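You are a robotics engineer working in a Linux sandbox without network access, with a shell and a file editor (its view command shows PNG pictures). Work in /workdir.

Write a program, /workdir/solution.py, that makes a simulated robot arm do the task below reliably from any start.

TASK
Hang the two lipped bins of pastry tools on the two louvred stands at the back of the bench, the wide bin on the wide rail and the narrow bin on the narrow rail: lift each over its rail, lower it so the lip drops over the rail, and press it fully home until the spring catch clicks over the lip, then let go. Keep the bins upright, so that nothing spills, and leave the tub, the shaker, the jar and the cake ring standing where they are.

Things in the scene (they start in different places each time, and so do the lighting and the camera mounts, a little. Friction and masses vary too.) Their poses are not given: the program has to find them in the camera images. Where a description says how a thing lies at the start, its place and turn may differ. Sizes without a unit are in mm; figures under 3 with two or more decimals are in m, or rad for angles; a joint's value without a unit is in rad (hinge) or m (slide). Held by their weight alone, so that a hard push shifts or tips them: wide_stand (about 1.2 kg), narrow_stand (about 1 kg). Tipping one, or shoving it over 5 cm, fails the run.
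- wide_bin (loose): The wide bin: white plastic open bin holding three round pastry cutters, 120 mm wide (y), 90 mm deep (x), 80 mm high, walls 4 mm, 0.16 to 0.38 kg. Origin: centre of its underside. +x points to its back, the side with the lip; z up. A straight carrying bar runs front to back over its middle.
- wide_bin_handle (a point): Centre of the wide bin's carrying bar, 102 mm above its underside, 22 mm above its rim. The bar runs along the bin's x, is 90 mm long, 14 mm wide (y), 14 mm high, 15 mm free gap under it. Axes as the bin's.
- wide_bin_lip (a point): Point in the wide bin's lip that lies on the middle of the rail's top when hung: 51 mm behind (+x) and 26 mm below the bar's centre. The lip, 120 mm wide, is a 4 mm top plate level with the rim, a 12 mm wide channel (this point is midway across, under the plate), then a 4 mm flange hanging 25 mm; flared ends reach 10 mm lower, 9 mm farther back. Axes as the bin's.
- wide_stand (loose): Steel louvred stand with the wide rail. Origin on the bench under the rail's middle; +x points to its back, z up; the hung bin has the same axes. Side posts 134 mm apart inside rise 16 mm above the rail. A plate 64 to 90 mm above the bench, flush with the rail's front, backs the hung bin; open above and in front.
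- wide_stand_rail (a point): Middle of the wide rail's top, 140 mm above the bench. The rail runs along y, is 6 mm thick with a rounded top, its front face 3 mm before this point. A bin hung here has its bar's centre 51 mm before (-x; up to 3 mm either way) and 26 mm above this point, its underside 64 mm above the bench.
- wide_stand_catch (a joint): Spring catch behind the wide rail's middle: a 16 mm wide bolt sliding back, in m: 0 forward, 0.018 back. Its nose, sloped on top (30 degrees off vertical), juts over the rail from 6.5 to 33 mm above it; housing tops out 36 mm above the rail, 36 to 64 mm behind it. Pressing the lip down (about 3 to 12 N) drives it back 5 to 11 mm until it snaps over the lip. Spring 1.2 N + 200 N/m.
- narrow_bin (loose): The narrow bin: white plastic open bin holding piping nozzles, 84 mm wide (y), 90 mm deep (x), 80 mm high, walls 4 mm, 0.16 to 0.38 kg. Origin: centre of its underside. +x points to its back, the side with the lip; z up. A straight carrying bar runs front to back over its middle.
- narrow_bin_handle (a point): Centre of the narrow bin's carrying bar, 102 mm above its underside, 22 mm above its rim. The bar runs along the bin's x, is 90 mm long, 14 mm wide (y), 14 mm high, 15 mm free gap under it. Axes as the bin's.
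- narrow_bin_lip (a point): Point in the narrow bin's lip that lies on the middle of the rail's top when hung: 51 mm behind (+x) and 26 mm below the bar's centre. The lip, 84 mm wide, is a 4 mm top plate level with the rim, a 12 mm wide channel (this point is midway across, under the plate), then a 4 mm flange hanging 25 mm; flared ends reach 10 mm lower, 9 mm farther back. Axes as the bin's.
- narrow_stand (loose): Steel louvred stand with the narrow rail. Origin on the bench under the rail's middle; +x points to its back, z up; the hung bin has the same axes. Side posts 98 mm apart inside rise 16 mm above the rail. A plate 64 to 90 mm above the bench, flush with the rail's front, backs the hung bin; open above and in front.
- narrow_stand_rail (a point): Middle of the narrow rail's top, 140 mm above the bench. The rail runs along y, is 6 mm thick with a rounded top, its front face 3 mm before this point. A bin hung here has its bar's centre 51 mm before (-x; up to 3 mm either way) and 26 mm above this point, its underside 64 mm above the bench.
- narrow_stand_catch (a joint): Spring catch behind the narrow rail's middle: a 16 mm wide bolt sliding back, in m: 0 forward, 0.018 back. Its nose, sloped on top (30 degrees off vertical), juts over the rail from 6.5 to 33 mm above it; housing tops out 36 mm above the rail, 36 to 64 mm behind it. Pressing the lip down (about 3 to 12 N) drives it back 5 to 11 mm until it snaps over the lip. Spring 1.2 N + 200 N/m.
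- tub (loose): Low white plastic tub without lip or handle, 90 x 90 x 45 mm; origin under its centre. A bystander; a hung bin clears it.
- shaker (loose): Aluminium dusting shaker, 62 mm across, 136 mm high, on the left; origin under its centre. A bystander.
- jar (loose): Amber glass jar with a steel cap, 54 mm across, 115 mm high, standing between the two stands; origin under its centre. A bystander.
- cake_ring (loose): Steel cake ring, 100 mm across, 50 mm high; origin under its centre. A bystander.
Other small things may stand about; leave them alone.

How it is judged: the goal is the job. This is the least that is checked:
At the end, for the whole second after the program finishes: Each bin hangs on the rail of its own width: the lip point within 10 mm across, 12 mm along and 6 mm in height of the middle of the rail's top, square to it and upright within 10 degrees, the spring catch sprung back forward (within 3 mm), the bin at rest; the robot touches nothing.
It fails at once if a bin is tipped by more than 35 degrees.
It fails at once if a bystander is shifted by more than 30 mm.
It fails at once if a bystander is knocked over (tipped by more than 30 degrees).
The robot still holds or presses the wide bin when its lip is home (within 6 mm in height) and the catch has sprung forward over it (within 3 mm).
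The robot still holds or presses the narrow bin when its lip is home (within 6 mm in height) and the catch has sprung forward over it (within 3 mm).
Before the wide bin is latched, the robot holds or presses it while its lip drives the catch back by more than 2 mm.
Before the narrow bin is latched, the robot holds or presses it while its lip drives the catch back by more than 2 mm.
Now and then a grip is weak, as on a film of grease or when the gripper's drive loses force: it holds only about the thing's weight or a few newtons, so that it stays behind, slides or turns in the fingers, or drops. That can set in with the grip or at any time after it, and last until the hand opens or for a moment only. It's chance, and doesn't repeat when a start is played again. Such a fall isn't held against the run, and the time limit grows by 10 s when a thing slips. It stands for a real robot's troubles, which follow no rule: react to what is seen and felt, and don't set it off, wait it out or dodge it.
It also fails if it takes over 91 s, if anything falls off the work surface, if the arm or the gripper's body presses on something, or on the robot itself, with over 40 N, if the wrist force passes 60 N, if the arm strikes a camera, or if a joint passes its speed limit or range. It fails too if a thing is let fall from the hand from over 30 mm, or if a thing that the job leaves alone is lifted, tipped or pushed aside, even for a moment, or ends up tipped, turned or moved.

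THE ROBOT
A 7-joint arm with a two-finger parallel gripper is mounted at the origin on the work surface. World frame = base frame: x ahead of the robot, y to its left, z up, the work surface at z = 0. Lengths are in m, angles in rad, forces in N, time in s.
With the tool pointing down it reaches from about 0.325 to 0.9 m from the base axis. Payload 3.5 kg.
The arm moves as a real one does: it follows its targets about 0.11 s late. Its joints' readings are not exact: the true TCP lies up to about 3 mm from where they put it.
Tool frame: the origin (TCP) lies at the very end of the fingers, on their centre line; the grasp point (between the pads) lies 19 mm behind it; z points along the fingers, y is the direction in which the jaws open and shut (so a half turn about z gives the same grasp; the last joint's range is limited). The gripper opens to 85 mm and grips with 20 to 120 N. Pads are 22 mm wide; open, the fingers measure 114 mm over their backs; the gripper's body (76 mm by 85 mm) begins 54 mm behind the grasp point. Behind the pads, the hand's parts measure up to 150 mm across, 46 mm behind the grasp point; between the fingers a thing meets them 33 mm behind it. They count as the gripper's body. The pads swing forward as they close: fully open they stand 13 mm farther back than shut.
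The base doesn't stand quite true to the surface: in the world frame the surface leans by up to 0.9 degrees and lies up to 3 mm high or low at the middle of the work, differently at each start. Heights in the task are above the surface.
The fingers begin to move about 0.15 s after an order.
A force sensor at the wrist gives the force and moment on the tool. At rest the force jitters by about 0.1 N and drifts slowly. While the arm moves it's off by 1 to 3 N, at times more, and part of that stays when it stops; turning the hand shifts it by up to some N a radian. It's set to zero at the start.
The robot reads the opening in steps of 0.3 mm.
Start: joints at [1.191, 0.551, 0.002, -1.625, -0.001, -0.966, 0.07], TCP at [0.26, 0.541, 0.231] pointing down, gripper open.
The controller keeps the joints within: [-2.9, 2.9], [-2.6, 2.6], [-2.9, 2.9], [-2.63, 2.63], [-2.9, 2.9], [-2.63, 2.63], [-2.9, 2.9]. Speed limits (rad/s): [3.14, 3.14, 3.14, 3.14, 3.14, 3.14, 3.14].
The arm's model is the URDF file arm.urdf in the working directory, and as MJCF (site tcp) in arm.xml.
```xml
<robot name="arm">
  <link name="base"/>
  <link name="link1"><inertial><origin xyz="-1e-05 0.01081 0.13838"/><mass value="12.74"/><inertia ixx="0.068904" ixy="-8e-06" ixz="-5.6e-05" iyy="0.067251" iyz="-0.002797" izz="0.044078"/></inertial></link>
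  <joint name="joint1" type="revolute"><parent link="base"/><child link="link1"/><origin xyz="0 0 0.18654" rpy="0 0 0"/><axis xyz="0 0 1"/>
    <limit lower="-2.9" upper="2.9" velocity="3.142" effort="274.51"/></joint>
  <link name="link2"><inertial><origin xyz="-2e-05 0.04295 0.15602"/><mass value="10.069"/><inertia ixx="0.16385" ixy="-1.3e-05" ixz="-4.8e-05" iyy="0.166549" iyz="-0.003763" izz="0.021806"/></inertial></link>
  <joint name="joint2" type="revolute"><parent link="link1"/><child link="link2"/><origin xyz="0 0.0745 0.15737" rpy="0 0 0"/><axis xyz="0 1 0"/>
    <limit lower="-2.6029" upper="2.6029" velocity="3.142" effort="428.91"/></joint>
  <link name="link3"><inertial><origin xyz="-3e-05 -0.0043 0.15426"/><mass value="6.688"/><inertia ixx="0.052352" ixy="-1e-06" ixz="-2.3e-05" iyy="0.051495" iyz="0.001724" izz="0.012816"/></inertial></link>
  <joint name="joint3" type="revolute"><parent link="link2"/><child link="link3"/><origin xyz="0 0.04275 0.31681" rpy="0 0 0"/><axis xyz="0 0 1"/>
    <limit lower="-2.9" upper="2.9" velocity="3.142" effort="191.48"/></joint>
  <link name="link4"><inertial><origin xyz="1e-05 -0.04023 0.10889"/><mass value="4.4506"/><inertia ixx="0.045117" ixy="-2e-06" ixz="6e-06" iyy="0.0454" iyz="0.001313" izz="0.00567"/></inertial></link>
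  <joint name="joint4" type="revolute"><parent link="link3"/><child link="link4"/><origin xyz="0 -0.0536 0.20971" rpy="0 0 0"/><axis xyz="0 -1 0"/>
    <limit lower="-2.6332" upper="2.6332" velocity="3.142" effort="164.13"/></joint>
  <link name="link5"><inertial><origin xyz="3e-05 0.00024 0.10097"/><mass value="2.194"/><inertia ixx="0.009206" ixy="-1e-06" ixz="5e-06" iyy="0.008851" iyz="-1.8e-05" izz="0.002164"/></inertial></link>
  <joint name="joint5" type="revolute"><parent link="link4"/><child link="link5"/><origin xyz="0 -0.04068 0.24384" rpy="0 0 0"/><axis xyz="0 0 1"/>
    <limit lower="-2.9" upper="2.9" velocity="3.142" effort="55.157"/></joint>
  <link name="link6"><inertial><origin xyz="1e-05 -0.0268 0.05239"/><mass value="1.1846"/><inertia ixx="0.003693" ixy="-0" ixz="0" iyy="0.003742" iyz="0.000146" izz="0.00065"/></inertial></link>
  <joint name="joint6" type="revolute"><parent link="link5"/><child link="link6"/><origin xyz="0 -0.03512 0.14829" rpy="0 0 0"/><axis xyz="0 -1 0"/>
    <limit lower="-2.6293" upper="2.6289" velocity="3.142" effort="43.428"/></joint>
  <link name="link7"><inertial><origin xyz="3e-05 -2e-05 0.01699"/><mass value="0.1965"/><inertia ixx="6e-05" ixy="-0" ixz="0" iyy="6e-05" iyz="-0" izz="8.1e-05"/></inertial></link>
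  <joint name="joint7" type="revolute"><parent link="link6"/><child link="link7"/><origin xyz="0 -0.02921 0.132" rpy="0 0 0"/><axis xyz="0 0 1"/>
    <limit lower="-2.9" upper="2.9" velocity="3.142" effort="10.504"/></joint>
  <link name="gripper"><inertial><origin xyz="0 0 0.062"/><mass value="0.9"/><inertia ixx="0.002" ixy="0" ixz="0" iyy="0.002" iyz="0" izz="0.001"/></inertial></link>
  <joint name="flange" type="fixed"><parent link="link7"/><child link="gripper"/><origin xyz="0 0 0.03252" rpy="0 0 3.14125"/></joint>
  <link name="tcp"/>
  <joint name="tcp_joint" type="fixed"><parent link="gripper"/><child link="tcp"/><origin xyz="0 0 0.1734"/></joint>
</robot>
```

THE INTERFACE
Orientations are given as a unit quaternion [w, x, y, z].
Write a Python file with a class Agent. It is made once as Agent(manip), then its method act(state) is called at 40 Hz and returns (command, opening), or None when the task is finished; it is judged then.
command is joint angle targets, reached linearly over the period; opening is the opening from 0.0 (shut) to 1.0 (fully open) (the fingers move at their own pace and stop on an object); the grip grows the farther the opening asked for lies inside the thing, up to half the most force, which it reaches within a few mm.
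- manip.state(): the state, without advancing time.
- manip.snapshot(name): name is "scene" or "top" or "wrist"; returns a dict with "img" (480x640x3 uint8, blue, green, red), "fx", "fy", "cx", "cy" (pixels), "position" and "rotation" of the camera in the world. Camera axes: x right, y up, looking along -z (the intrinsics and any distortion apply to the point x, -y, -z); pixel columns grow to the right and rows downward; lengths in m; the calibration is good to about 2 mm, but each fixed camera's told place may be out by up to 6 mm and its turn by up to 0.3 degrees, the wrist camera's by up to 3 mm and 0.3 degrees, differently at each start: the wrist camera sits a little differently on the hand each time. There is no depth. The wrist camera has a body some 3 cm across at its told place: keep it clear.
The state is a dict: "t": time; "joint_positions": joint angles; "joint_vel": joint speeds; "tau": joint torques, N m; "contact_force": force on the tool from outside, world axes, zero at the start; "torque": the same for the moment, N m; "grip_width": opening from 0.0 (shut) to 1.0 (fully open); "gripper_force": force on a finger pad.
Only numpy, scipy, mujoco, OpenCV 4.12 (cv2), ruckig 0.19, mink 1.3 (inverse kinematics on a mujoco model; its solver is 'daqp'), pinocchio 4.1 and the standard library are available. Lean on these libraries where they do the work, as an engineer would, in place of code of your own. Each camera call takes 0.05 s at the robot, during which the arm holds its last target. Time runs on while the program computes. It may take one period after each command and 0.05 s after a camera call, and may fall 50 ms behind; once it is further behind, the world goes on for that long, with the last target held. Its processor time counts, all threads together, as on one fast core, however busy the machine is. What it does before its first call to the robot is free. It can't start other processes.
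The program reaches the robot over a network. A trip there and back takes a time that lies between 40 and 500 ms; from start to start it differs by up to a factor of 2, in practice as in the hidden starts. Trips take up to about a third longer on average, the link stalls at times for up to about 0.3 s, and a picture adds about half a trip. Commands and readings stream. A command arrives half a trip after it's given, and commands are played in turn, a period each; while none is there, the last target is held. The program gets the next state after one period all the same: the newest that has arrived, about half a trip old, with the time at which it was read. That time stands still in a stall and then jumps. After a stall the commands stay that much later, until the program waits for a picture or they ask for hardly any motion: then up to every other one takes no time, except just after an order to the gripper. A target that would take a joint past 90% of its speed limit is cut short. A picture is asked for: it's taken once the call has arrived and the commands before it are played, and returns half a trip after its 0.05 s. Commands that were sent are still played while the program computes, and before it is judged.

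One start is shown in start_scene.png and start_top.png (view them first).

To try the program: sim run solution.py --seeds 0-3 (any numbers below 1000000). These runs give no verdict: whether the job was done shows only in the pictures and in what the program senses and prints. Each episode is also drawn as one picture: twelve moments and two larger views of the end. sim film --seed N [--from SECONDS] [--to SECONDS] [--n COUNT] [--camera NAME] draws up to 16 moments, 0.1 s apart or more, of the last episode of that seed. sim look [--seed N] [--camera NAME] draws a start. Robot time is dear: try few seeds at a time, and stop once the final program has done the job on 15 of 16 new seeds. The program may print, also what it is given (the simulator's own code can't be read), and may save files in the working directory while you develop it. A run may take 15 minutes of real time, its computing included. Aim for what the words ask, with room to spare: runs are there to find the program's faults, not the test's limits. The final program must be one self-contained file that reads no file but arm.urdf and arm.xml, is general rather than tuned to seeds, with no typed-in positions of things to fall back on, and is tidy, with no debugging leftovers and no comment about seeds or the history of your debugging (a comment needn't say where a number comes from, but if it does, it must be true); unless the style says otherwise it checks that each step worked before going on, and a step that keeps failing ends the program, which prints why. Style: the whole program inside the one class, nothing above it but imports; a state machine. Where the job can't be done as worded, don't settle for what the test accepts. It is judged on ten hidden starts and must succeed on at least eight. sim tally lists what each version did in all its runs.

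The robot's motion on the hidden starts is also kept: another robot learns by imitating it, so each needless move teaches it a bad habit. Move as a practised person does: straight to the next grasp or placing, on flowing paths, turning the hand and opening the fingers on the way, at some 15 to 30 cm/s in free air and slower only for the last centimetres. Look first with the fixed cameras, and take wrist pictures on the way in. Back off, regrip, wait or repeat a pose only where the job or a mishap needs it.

```bash
cd /workdir; ls -la; cat arm.xml; sim --help; nproc
```

View /workdir/start_scene.png

View /workdir/start_top.png

```text
total 764
drwxr-xr-x  3 agent agent   4096 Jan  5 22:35 .
drwxr-xr-x 23 root  root    4096 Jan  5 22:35 ..
-rw-r--r--  1 agent agent   3490 Jan  1  1970 arm.urdf
-rw-r--r--  1 agent agent   2423 Jan  1  1970 arm.xml
drwxr-xr-x  2 agent agent   4096 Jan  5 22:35 pics
-rw-r--r--  1 agent agent 395669 Jan  1  1970 start_scene.png
-rw-r--r--  1 agent agent 362632 Jan  1  1970 start_top.png
<mujoco model="arm">
  <compiler angle="radian" eulerseq="XYZ"/>
  <worldbody>
    <body name="link1" pos="0 0 0.18654" euler="0 0 0">
      <joint name="joint1" axis="0 0 1" range="-2.9 2.9" armature="5.45"/>
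      <inertial pos="-1e-05 0.01081 0.13838" mass="12.74" fullinertia="0.068904 0.067251 0.044078 -8e-06 -5.6e-05 -0.002797"/>
      <body name="link2" pos="0 0.0745 0.15737" euler="0 0 0">
        <joint name="joint2" axis="0 1 0" range="-2.6029 2.6029" armature="14.2"/>
        <inertial pos="-2e-05 0.04295 0.15602" mass="10.069" fullinertia="0.16385 0.166549 0.021806 -1.3e-05 -4.8e-05 -0.003763"/>
        <body name="link3" pos="0 0.04275 0.31681" euler="0 0 0">
          <joint name="joint3" axis="0 0 1" range="-2.9 2.9" armature="2.94"/>
          <inertial pos="-3e-05 -0.0043 0.15426" mass="6.688" fullinertia="0.052352 0.051495 0.012816 -1e-06 -2.3e-05 0.001724"/>
          <body name="link4" pos="0 -0.0536 0.20971" euler="0 0 0">
            <joint name="joint4" axis="0 -1 0" range="-2.6332 2.6332" armature="2.82"/>
            <inertial pos="1e-05 -0.04023 0.10889" mass="4.4506" fullinertia="0.045117 0.0454 0.00567 -2e-06 6e-06 0.001313"/>
            <body name="link5" pos="0 -0.04068 0.24384" euler="0 0 0">
              <joint name="joint5" axis="0 0 1" range="-2.9 2.9" armature="0.513"/>
              <inertial pos="3e-05 0.00024 0.10097" mass="2.194" fullinertia="0.009206 0.008851 0.002164 -1e-06 5e-06 -1.8e-05"/>
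              <body name="link6" pos="0 -0.03512 0.14829" euler="0 0 0">
                <joint name="joint6" axis="0 -1 0" range="-2.6293 2.6289" armature="0.218"/>
                <inertial pos="1e-05 -0.0268 0.05239" mass="1.1846" fullinertia="0.003693 0.003742 0.00065 -0 0 0.000146"/>
                <body name="link7" pos="0 -0.02921 0.132" euler="0 0 0">
                  <joint name="joint7" axis="0 0 1" range="-2.9 2.9" armature="0.0408"/>
                  <inertial pos="3e-05 -2e-05 0.01699" mass="0.1965" fullinertia="6e-05 6e-05 8.1e-05 -0 0 -0"/>
                  <body name="gripper" pos="0 0 0.03252" euler="0 0 3.14125">
                    <inertial pos="0 0 0.062" mass="0.9" diaginertia="0.002 0.002 0.001"/>
                    <site name="tcp" pos="0 0 0.1734"/>
                  </body>
                </body>
              </body>
            </body>
          </body>
        </body>
      </body>
    </body>
  </worldbody>
</mujoco>usage: sim [-h] {run,look,film,tally} ...

positional arguments:
  {run,look,film,tally}

options:
  -h, --help            show this help message and exit
4
```

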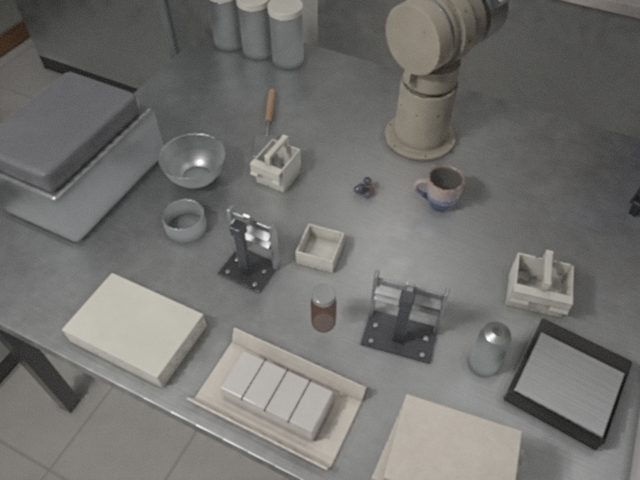

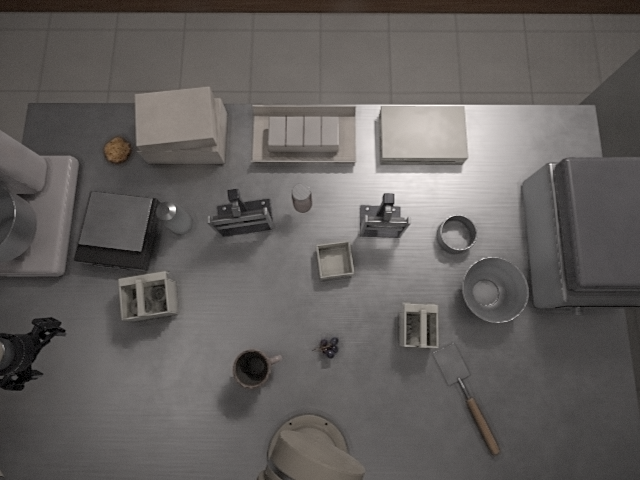

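```bash
cd /workdir; for c in run look film tally; do sim $c --help; done; ls pics; for s in 1 2 3; do sim look --seed $s --camera top; done; sim look --seed 1 --camera wrist; python -c "import matplotlib; print(matplotlib.__version__)"; pip list 2>/dev/null
```

```text
usage: sim run [-h] [--seeds SEEDS] [--film] program

positional arguments:
  program

options:
  -h, --help     show this help message and exit
  --seeds SEEDS
  --film
usage: sim look [-h] [--seed SEED] [--camera CAMERA]

options:
  -h, --help       show this help message and exit
  --seed SEED
  --camera CAMERA
usage: sim film [-h] [--seed SEED] [--from START] [--to STOP] [--n N]
                [--camera CAMERA]

options:
  -h, --help       show this help message and exit
  --seed SEED
  --from START
  --to STOP
  --n N
  --camera CAMERA
usage: sim tally [-h] [program]

positional arguments:
  program

options:
  -h, --help  show this help message and exit
picture: /workdir/pics/look_1.png
picture: /workdir/pics/look_2.png
picture: /workdir/pics/look_3.png
picture: /workdir/pics/look_4.png
Traceback (most recent call last):
  File "<string>", line 1, in <module>
    import matplotlib; print(matplotlib.__version__)
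    ^^^^^^^^^^^^^^^^^
ModuleNotFoundError: No module named 'matplotlib'
```

View /workdir/pics/look_1.png

View /workdir/pics/look_2.png

View /workdir/pics/look_3.png

View /workdir/pics/look_4.png

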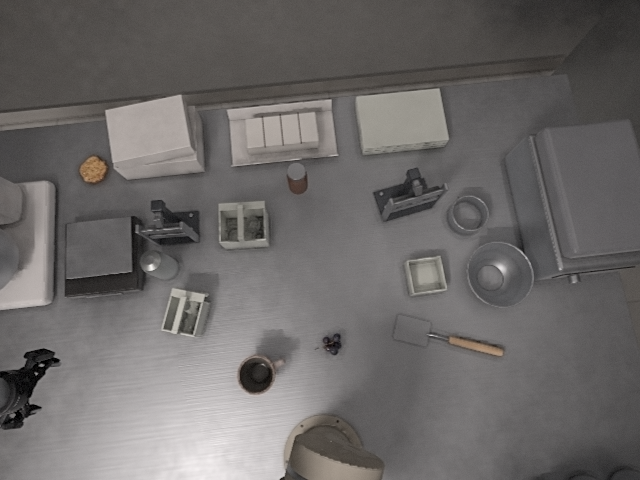

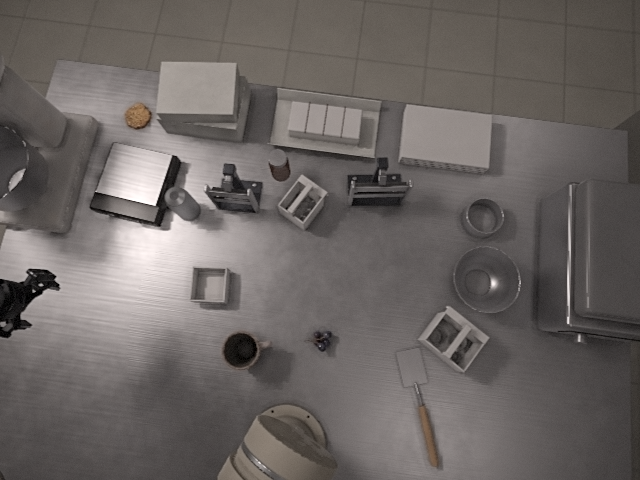

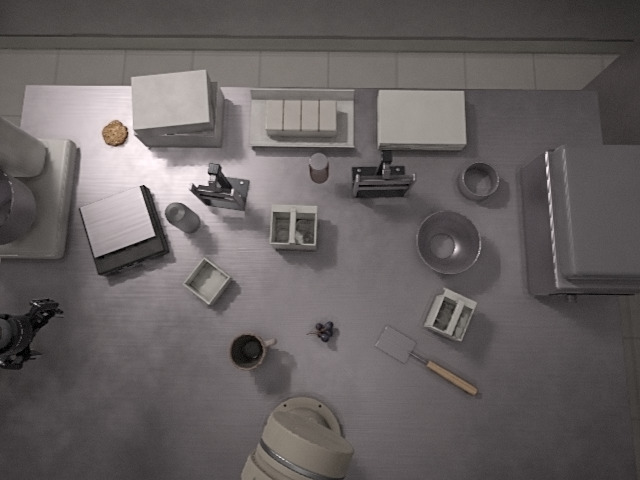

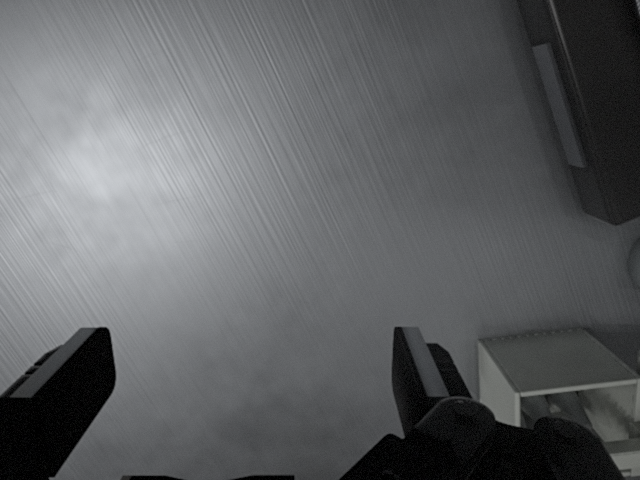

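```bash
cd /workdir; mkdir -p data dev; cat > dev/grab.py <<'E'
import numpy as np, pickle, time, os
class Agent:
    def __init__(s, m):
        s.m=m
    def act(s, st):
        d={'st':st}
        for n in ('top','scene','wrist'):
            t0=s.m.state()['t']
            d[n]=s.m.snapshot(n)
            print(n,t0,s.m.state()['t'],{k:(np.round(v,4).tolist() if k!='img' else v.shape) for k,v in d[n].items()})
        print(st)
        import hashlib
        f='/workdir/data/g_%s.pkl'%hashlib.md5(np.array(d['top']['position']).tobytes()).hexdigest()[:6]
        print(f)
        pickle.dump(d,open(f,'wb'))
        return None
E
time sim run dev/grab.py --seeds 0-3; ls data
```

```text
seed 0: ran (1.93 s)
  peaks (forces smoothed over 0.04 s; joint_speed as a share of its limit): {'wrist_N': 0.24, 'joint_speed': 0.0}
  printed:
    top 0.0 0.15 {'img': (480, 640, 3), 'fx': 454.7894, 'fy': 454.7894, 'cx': 321.0832, 'cy': 234.3301, 'position': [0.2771, -0.0529, 1.2364], 'rotation': [0.7103, 0.0801, -0.0752, -0.6953]}
    scene 0.15 0.3667 {'img': (480, 640, 3), 'fx': 576.5974, 'fy': 576.5974, 'cx': 327.1378, 'cy': 239.3273, 'position': [1.2461, 0.2863, 1.1126], 'rotation': [0.5014, 0.1802, 0.2733, 0.8009]}
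    wrist 0.3667 0.5583 {'img': (480, 640, 3), 'fx': 474.048, 'fy': 474.048, 'cx': 316.0132, 'cy': 240.0934, 'position': [0.3061, 0.6028, 0.3677], 'rotation': [0.9638, -0.1472, 0.0342, -0.2197]}
    {'t': 0.0, 'joint_positions': array([ 1.19082144e+00,  5.60302329e-01,  3.26857253e-03, -1.62456605e+00,
            5.48154538e-05, -9.65459503e-01,  7.03033749e-02]), 'joint_vel': array([-0.00487009, -0.00133041, -0.00392779,  0.00100058,  0.00056188,
            0.0041109 ,  0.00022364]), 'tau': array([-3.56771341e-01, -6.69618206e+01, -5.75134568e+00,  1.87483172e+01,
           -1.21019354e+00, -9.70984394e-02,  2.13330481e-02]), 'contact_force': array([0., 0., 0.]), 'torque': array([-0.00162221, -0.0010493 , -0.00244006]), 'gripper_force': 0.0, 'grip_width': 0.9982435597189694}
    /workdir/data/g_b84e40.pkl
seed 1: ran (2.12 s)
  peaks (forces smoothed over 0.04 s; joint_speed as a share of its limit): {'wrist_N': 0.15, 'joint_speed': 0.0}
  printed:
    top 0.0 0.2083 {'img': (480, 640, 3), 'fx': 454.7894, 'fy': 454.7894, 'cx': 321.0832, 'cy': 234.3301, 'position': [0.2913, -0.0209, 1.2186], 'rotation': [-0.6629, -0.0715, 0.0806, 0.7409]}
    scene 0.2083 0.45 {'img': (480, 640, 3), 'fx': 576.5974, 'fy': 576.5974, 'cx': 327.1378, 'cy': 239.3273, 'position': [1.2437, 0.3173, 1.0987], 'rotation': [0.4948, 0.166, 0.2782, 0.8063]}
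    wrist 0.45 0.7083 {'img': (480, 640, 3), 'fx': 474.048, 'fy': 474.048, 'cx': 316.0132, 'cy': 240.0934, 'position': [0.306, 0.6026, 0.3737], 'rotation': [0.9645, -0.1429, 0.0335, -0.2197]}
    {'t': 0.0, 'joint_positions': array([ 1.19102567e+00,  5.51424770e-01,  3.31167407e-03, -1.62456869e+00,
            1.33920622e-04, -9.65555330e-01,  7.02999663e-02]), 'joint_vel': array([-0.00503059, -0.00019489,  0.00117439,  0.00261415,  0.00114536,
            0.00230957,  0.00090549]), 'tau': array([-8.90379175e-01, -6.93766674e+01, -5.84028041e+00,  1.89838826e+01,
           -1.24399409e+00, -1.29767665e-02,  2.10720692e-02]), 'contact_force': array([0., 0., 0.]), 'torque': array([ 0.00240787, -0.0055091 ,  0.00162992]), 'gripper_force': 0.0, 'grip_width': 0.9982435597189694}
    /workdir/data/g_f3e00b.pkl
seed 2: ran (2.03 s)
  peaks (forces smoothed over 0.04 s; joint_speed as a share of its limit): {'wrist_N': 0.16, 'joint_speed': 0.0}
  printed:
    top 0.0 0.2333 {'img': (480, 640, 3), 'fx': 454.7894, 'fy': 454.7894, 'cx': 321.0832, 'cy': 234.3301, 'position': [0.2708, -0.0632, 1.2154], 'rotation': [0.7484, 0.0891, -0.0709, -0.6534]}
    scene 0.2333 0.45 {'img': (480, 640, 3), 'fx': 576.5974, 'fy': 576.5974, 'cx': 327.1378, 'cy': 239.3273, 'position': [1.2154, 0.3104, 1.1068], 'rotation': [0.4854, 0.1746, 0.2702, 0.8129]}
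    wrist 0.45 0.6833 {'img': (480, 640, 3), 'fx': 474.048, 'fy': 474.048, 'cx': 316.0132, 'cy': 240.0934, 'position': [0.3061, 0.6025, 0.3737], 'rotation': [0.9644, -0.1429, 0.0335, -0.2198]}
    {'t': 0.0, 'joint_positions': array([ 1.19081175e+00,  5.51425417e-01,  3.31177020e-03, -1.62456707e+00,
            7.06579064e-05, -9.65470896e-01,  7.03007638e-02]), 'joint_vel': array([-7.68957550e-04,  8.66222688e-04,  7.32230838e-05, -1.70260548e-03,
            6.22964361e-04,  8.23955198e-04,  3.75117835e-04]), 'tau': array([-1.47782497e-01, -7.04323901e+01, -5.79260889e+00,  1.87178590e+01,
           -1.20481206e+00, -8.31851566e-02, -3.73172023e-03]), 'contact_force': array([0., 0., 0.]), 'torque': array([ 0.00060641,  0.0031637 , -0.00172307]), 'gripper_force': 0.0, 'grip_width': 0.9982435597189694}
    /workdir/data/g_0667cd.pkl
seed 3: ran (1.87 s)
  peaks (forces smoothed over 0.04 s; joint_speed as a share of its limit): {'wrist_N': 0.21, 'joint_speed': 0.0}
  printed:
    top 0.0 0.1417 {'img': (480, 640, 3), 'fx': 454.7894, 'fy': 454.7894, 'cx': 321.0832, 'cy': 234.3301, 'position': [0.2843, -0.0594, 1.2438], 'rotation': [0.7087, 0.0718, -0.0653, -0.6988]}
    scene 0.1417 0.325 {'img': (480, 640, 3), 'fx': 576.5974, 'fy': 576.5974, 'cx': 327.1378, 'cy': 239.3273, 'position': [1.2189, 0.3169, 1.1122], 'rotation': [0.4878, 0.1651, 0.2808, 0.8099]}
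    wrist 0.325 0.5333 {'img': (480, 640, 3), 'fx': 474.048, 'fy': 474.048, 'cx': 316.0132, 'cy': 240.0934, 'position': [0.3054, 0.6003, 0.3715], 'rotation': [0.964, -0.1456, 0.0338, -0.2199]}
    {'t': 0.0, 'joint_positions': array([ 1.19061188e+00,  5.51422583e-01,  3.17167959e-03, -1.62995121e+00,
           -2.18719062e-06, -9.65526345e-01,  7.03014743e-02]), 'joint_vel': array([-0.00166484,  0.00177099, -0.00170166, -0.00137011, -0.0003403 ,
           -0.00119438, -0.00010766]), 'tau': array([ 8.06051904e-01, -7.02545030e+01, -5.45076833e+00,  1.68293695e+01,
           -1.14007272e+00, -1.13426121e-01,  2.58216018e-02]), 'contact_force': array([0., 0., 0.]), 'torque': array([-0.00160254, -0.00222783, -0.00340673]), 'gripper_force': 0.0, 'grip_width': 0.9982435597189694}
    /workdir/data/g_e45579.pkl
4 run
g_0667cd.pkl
g_b84e40.pkl
g_e45579.pkl
g_f3e00b.pkl

real	0m2.927s
user	0m0.021s
sys	0m0.000s
```

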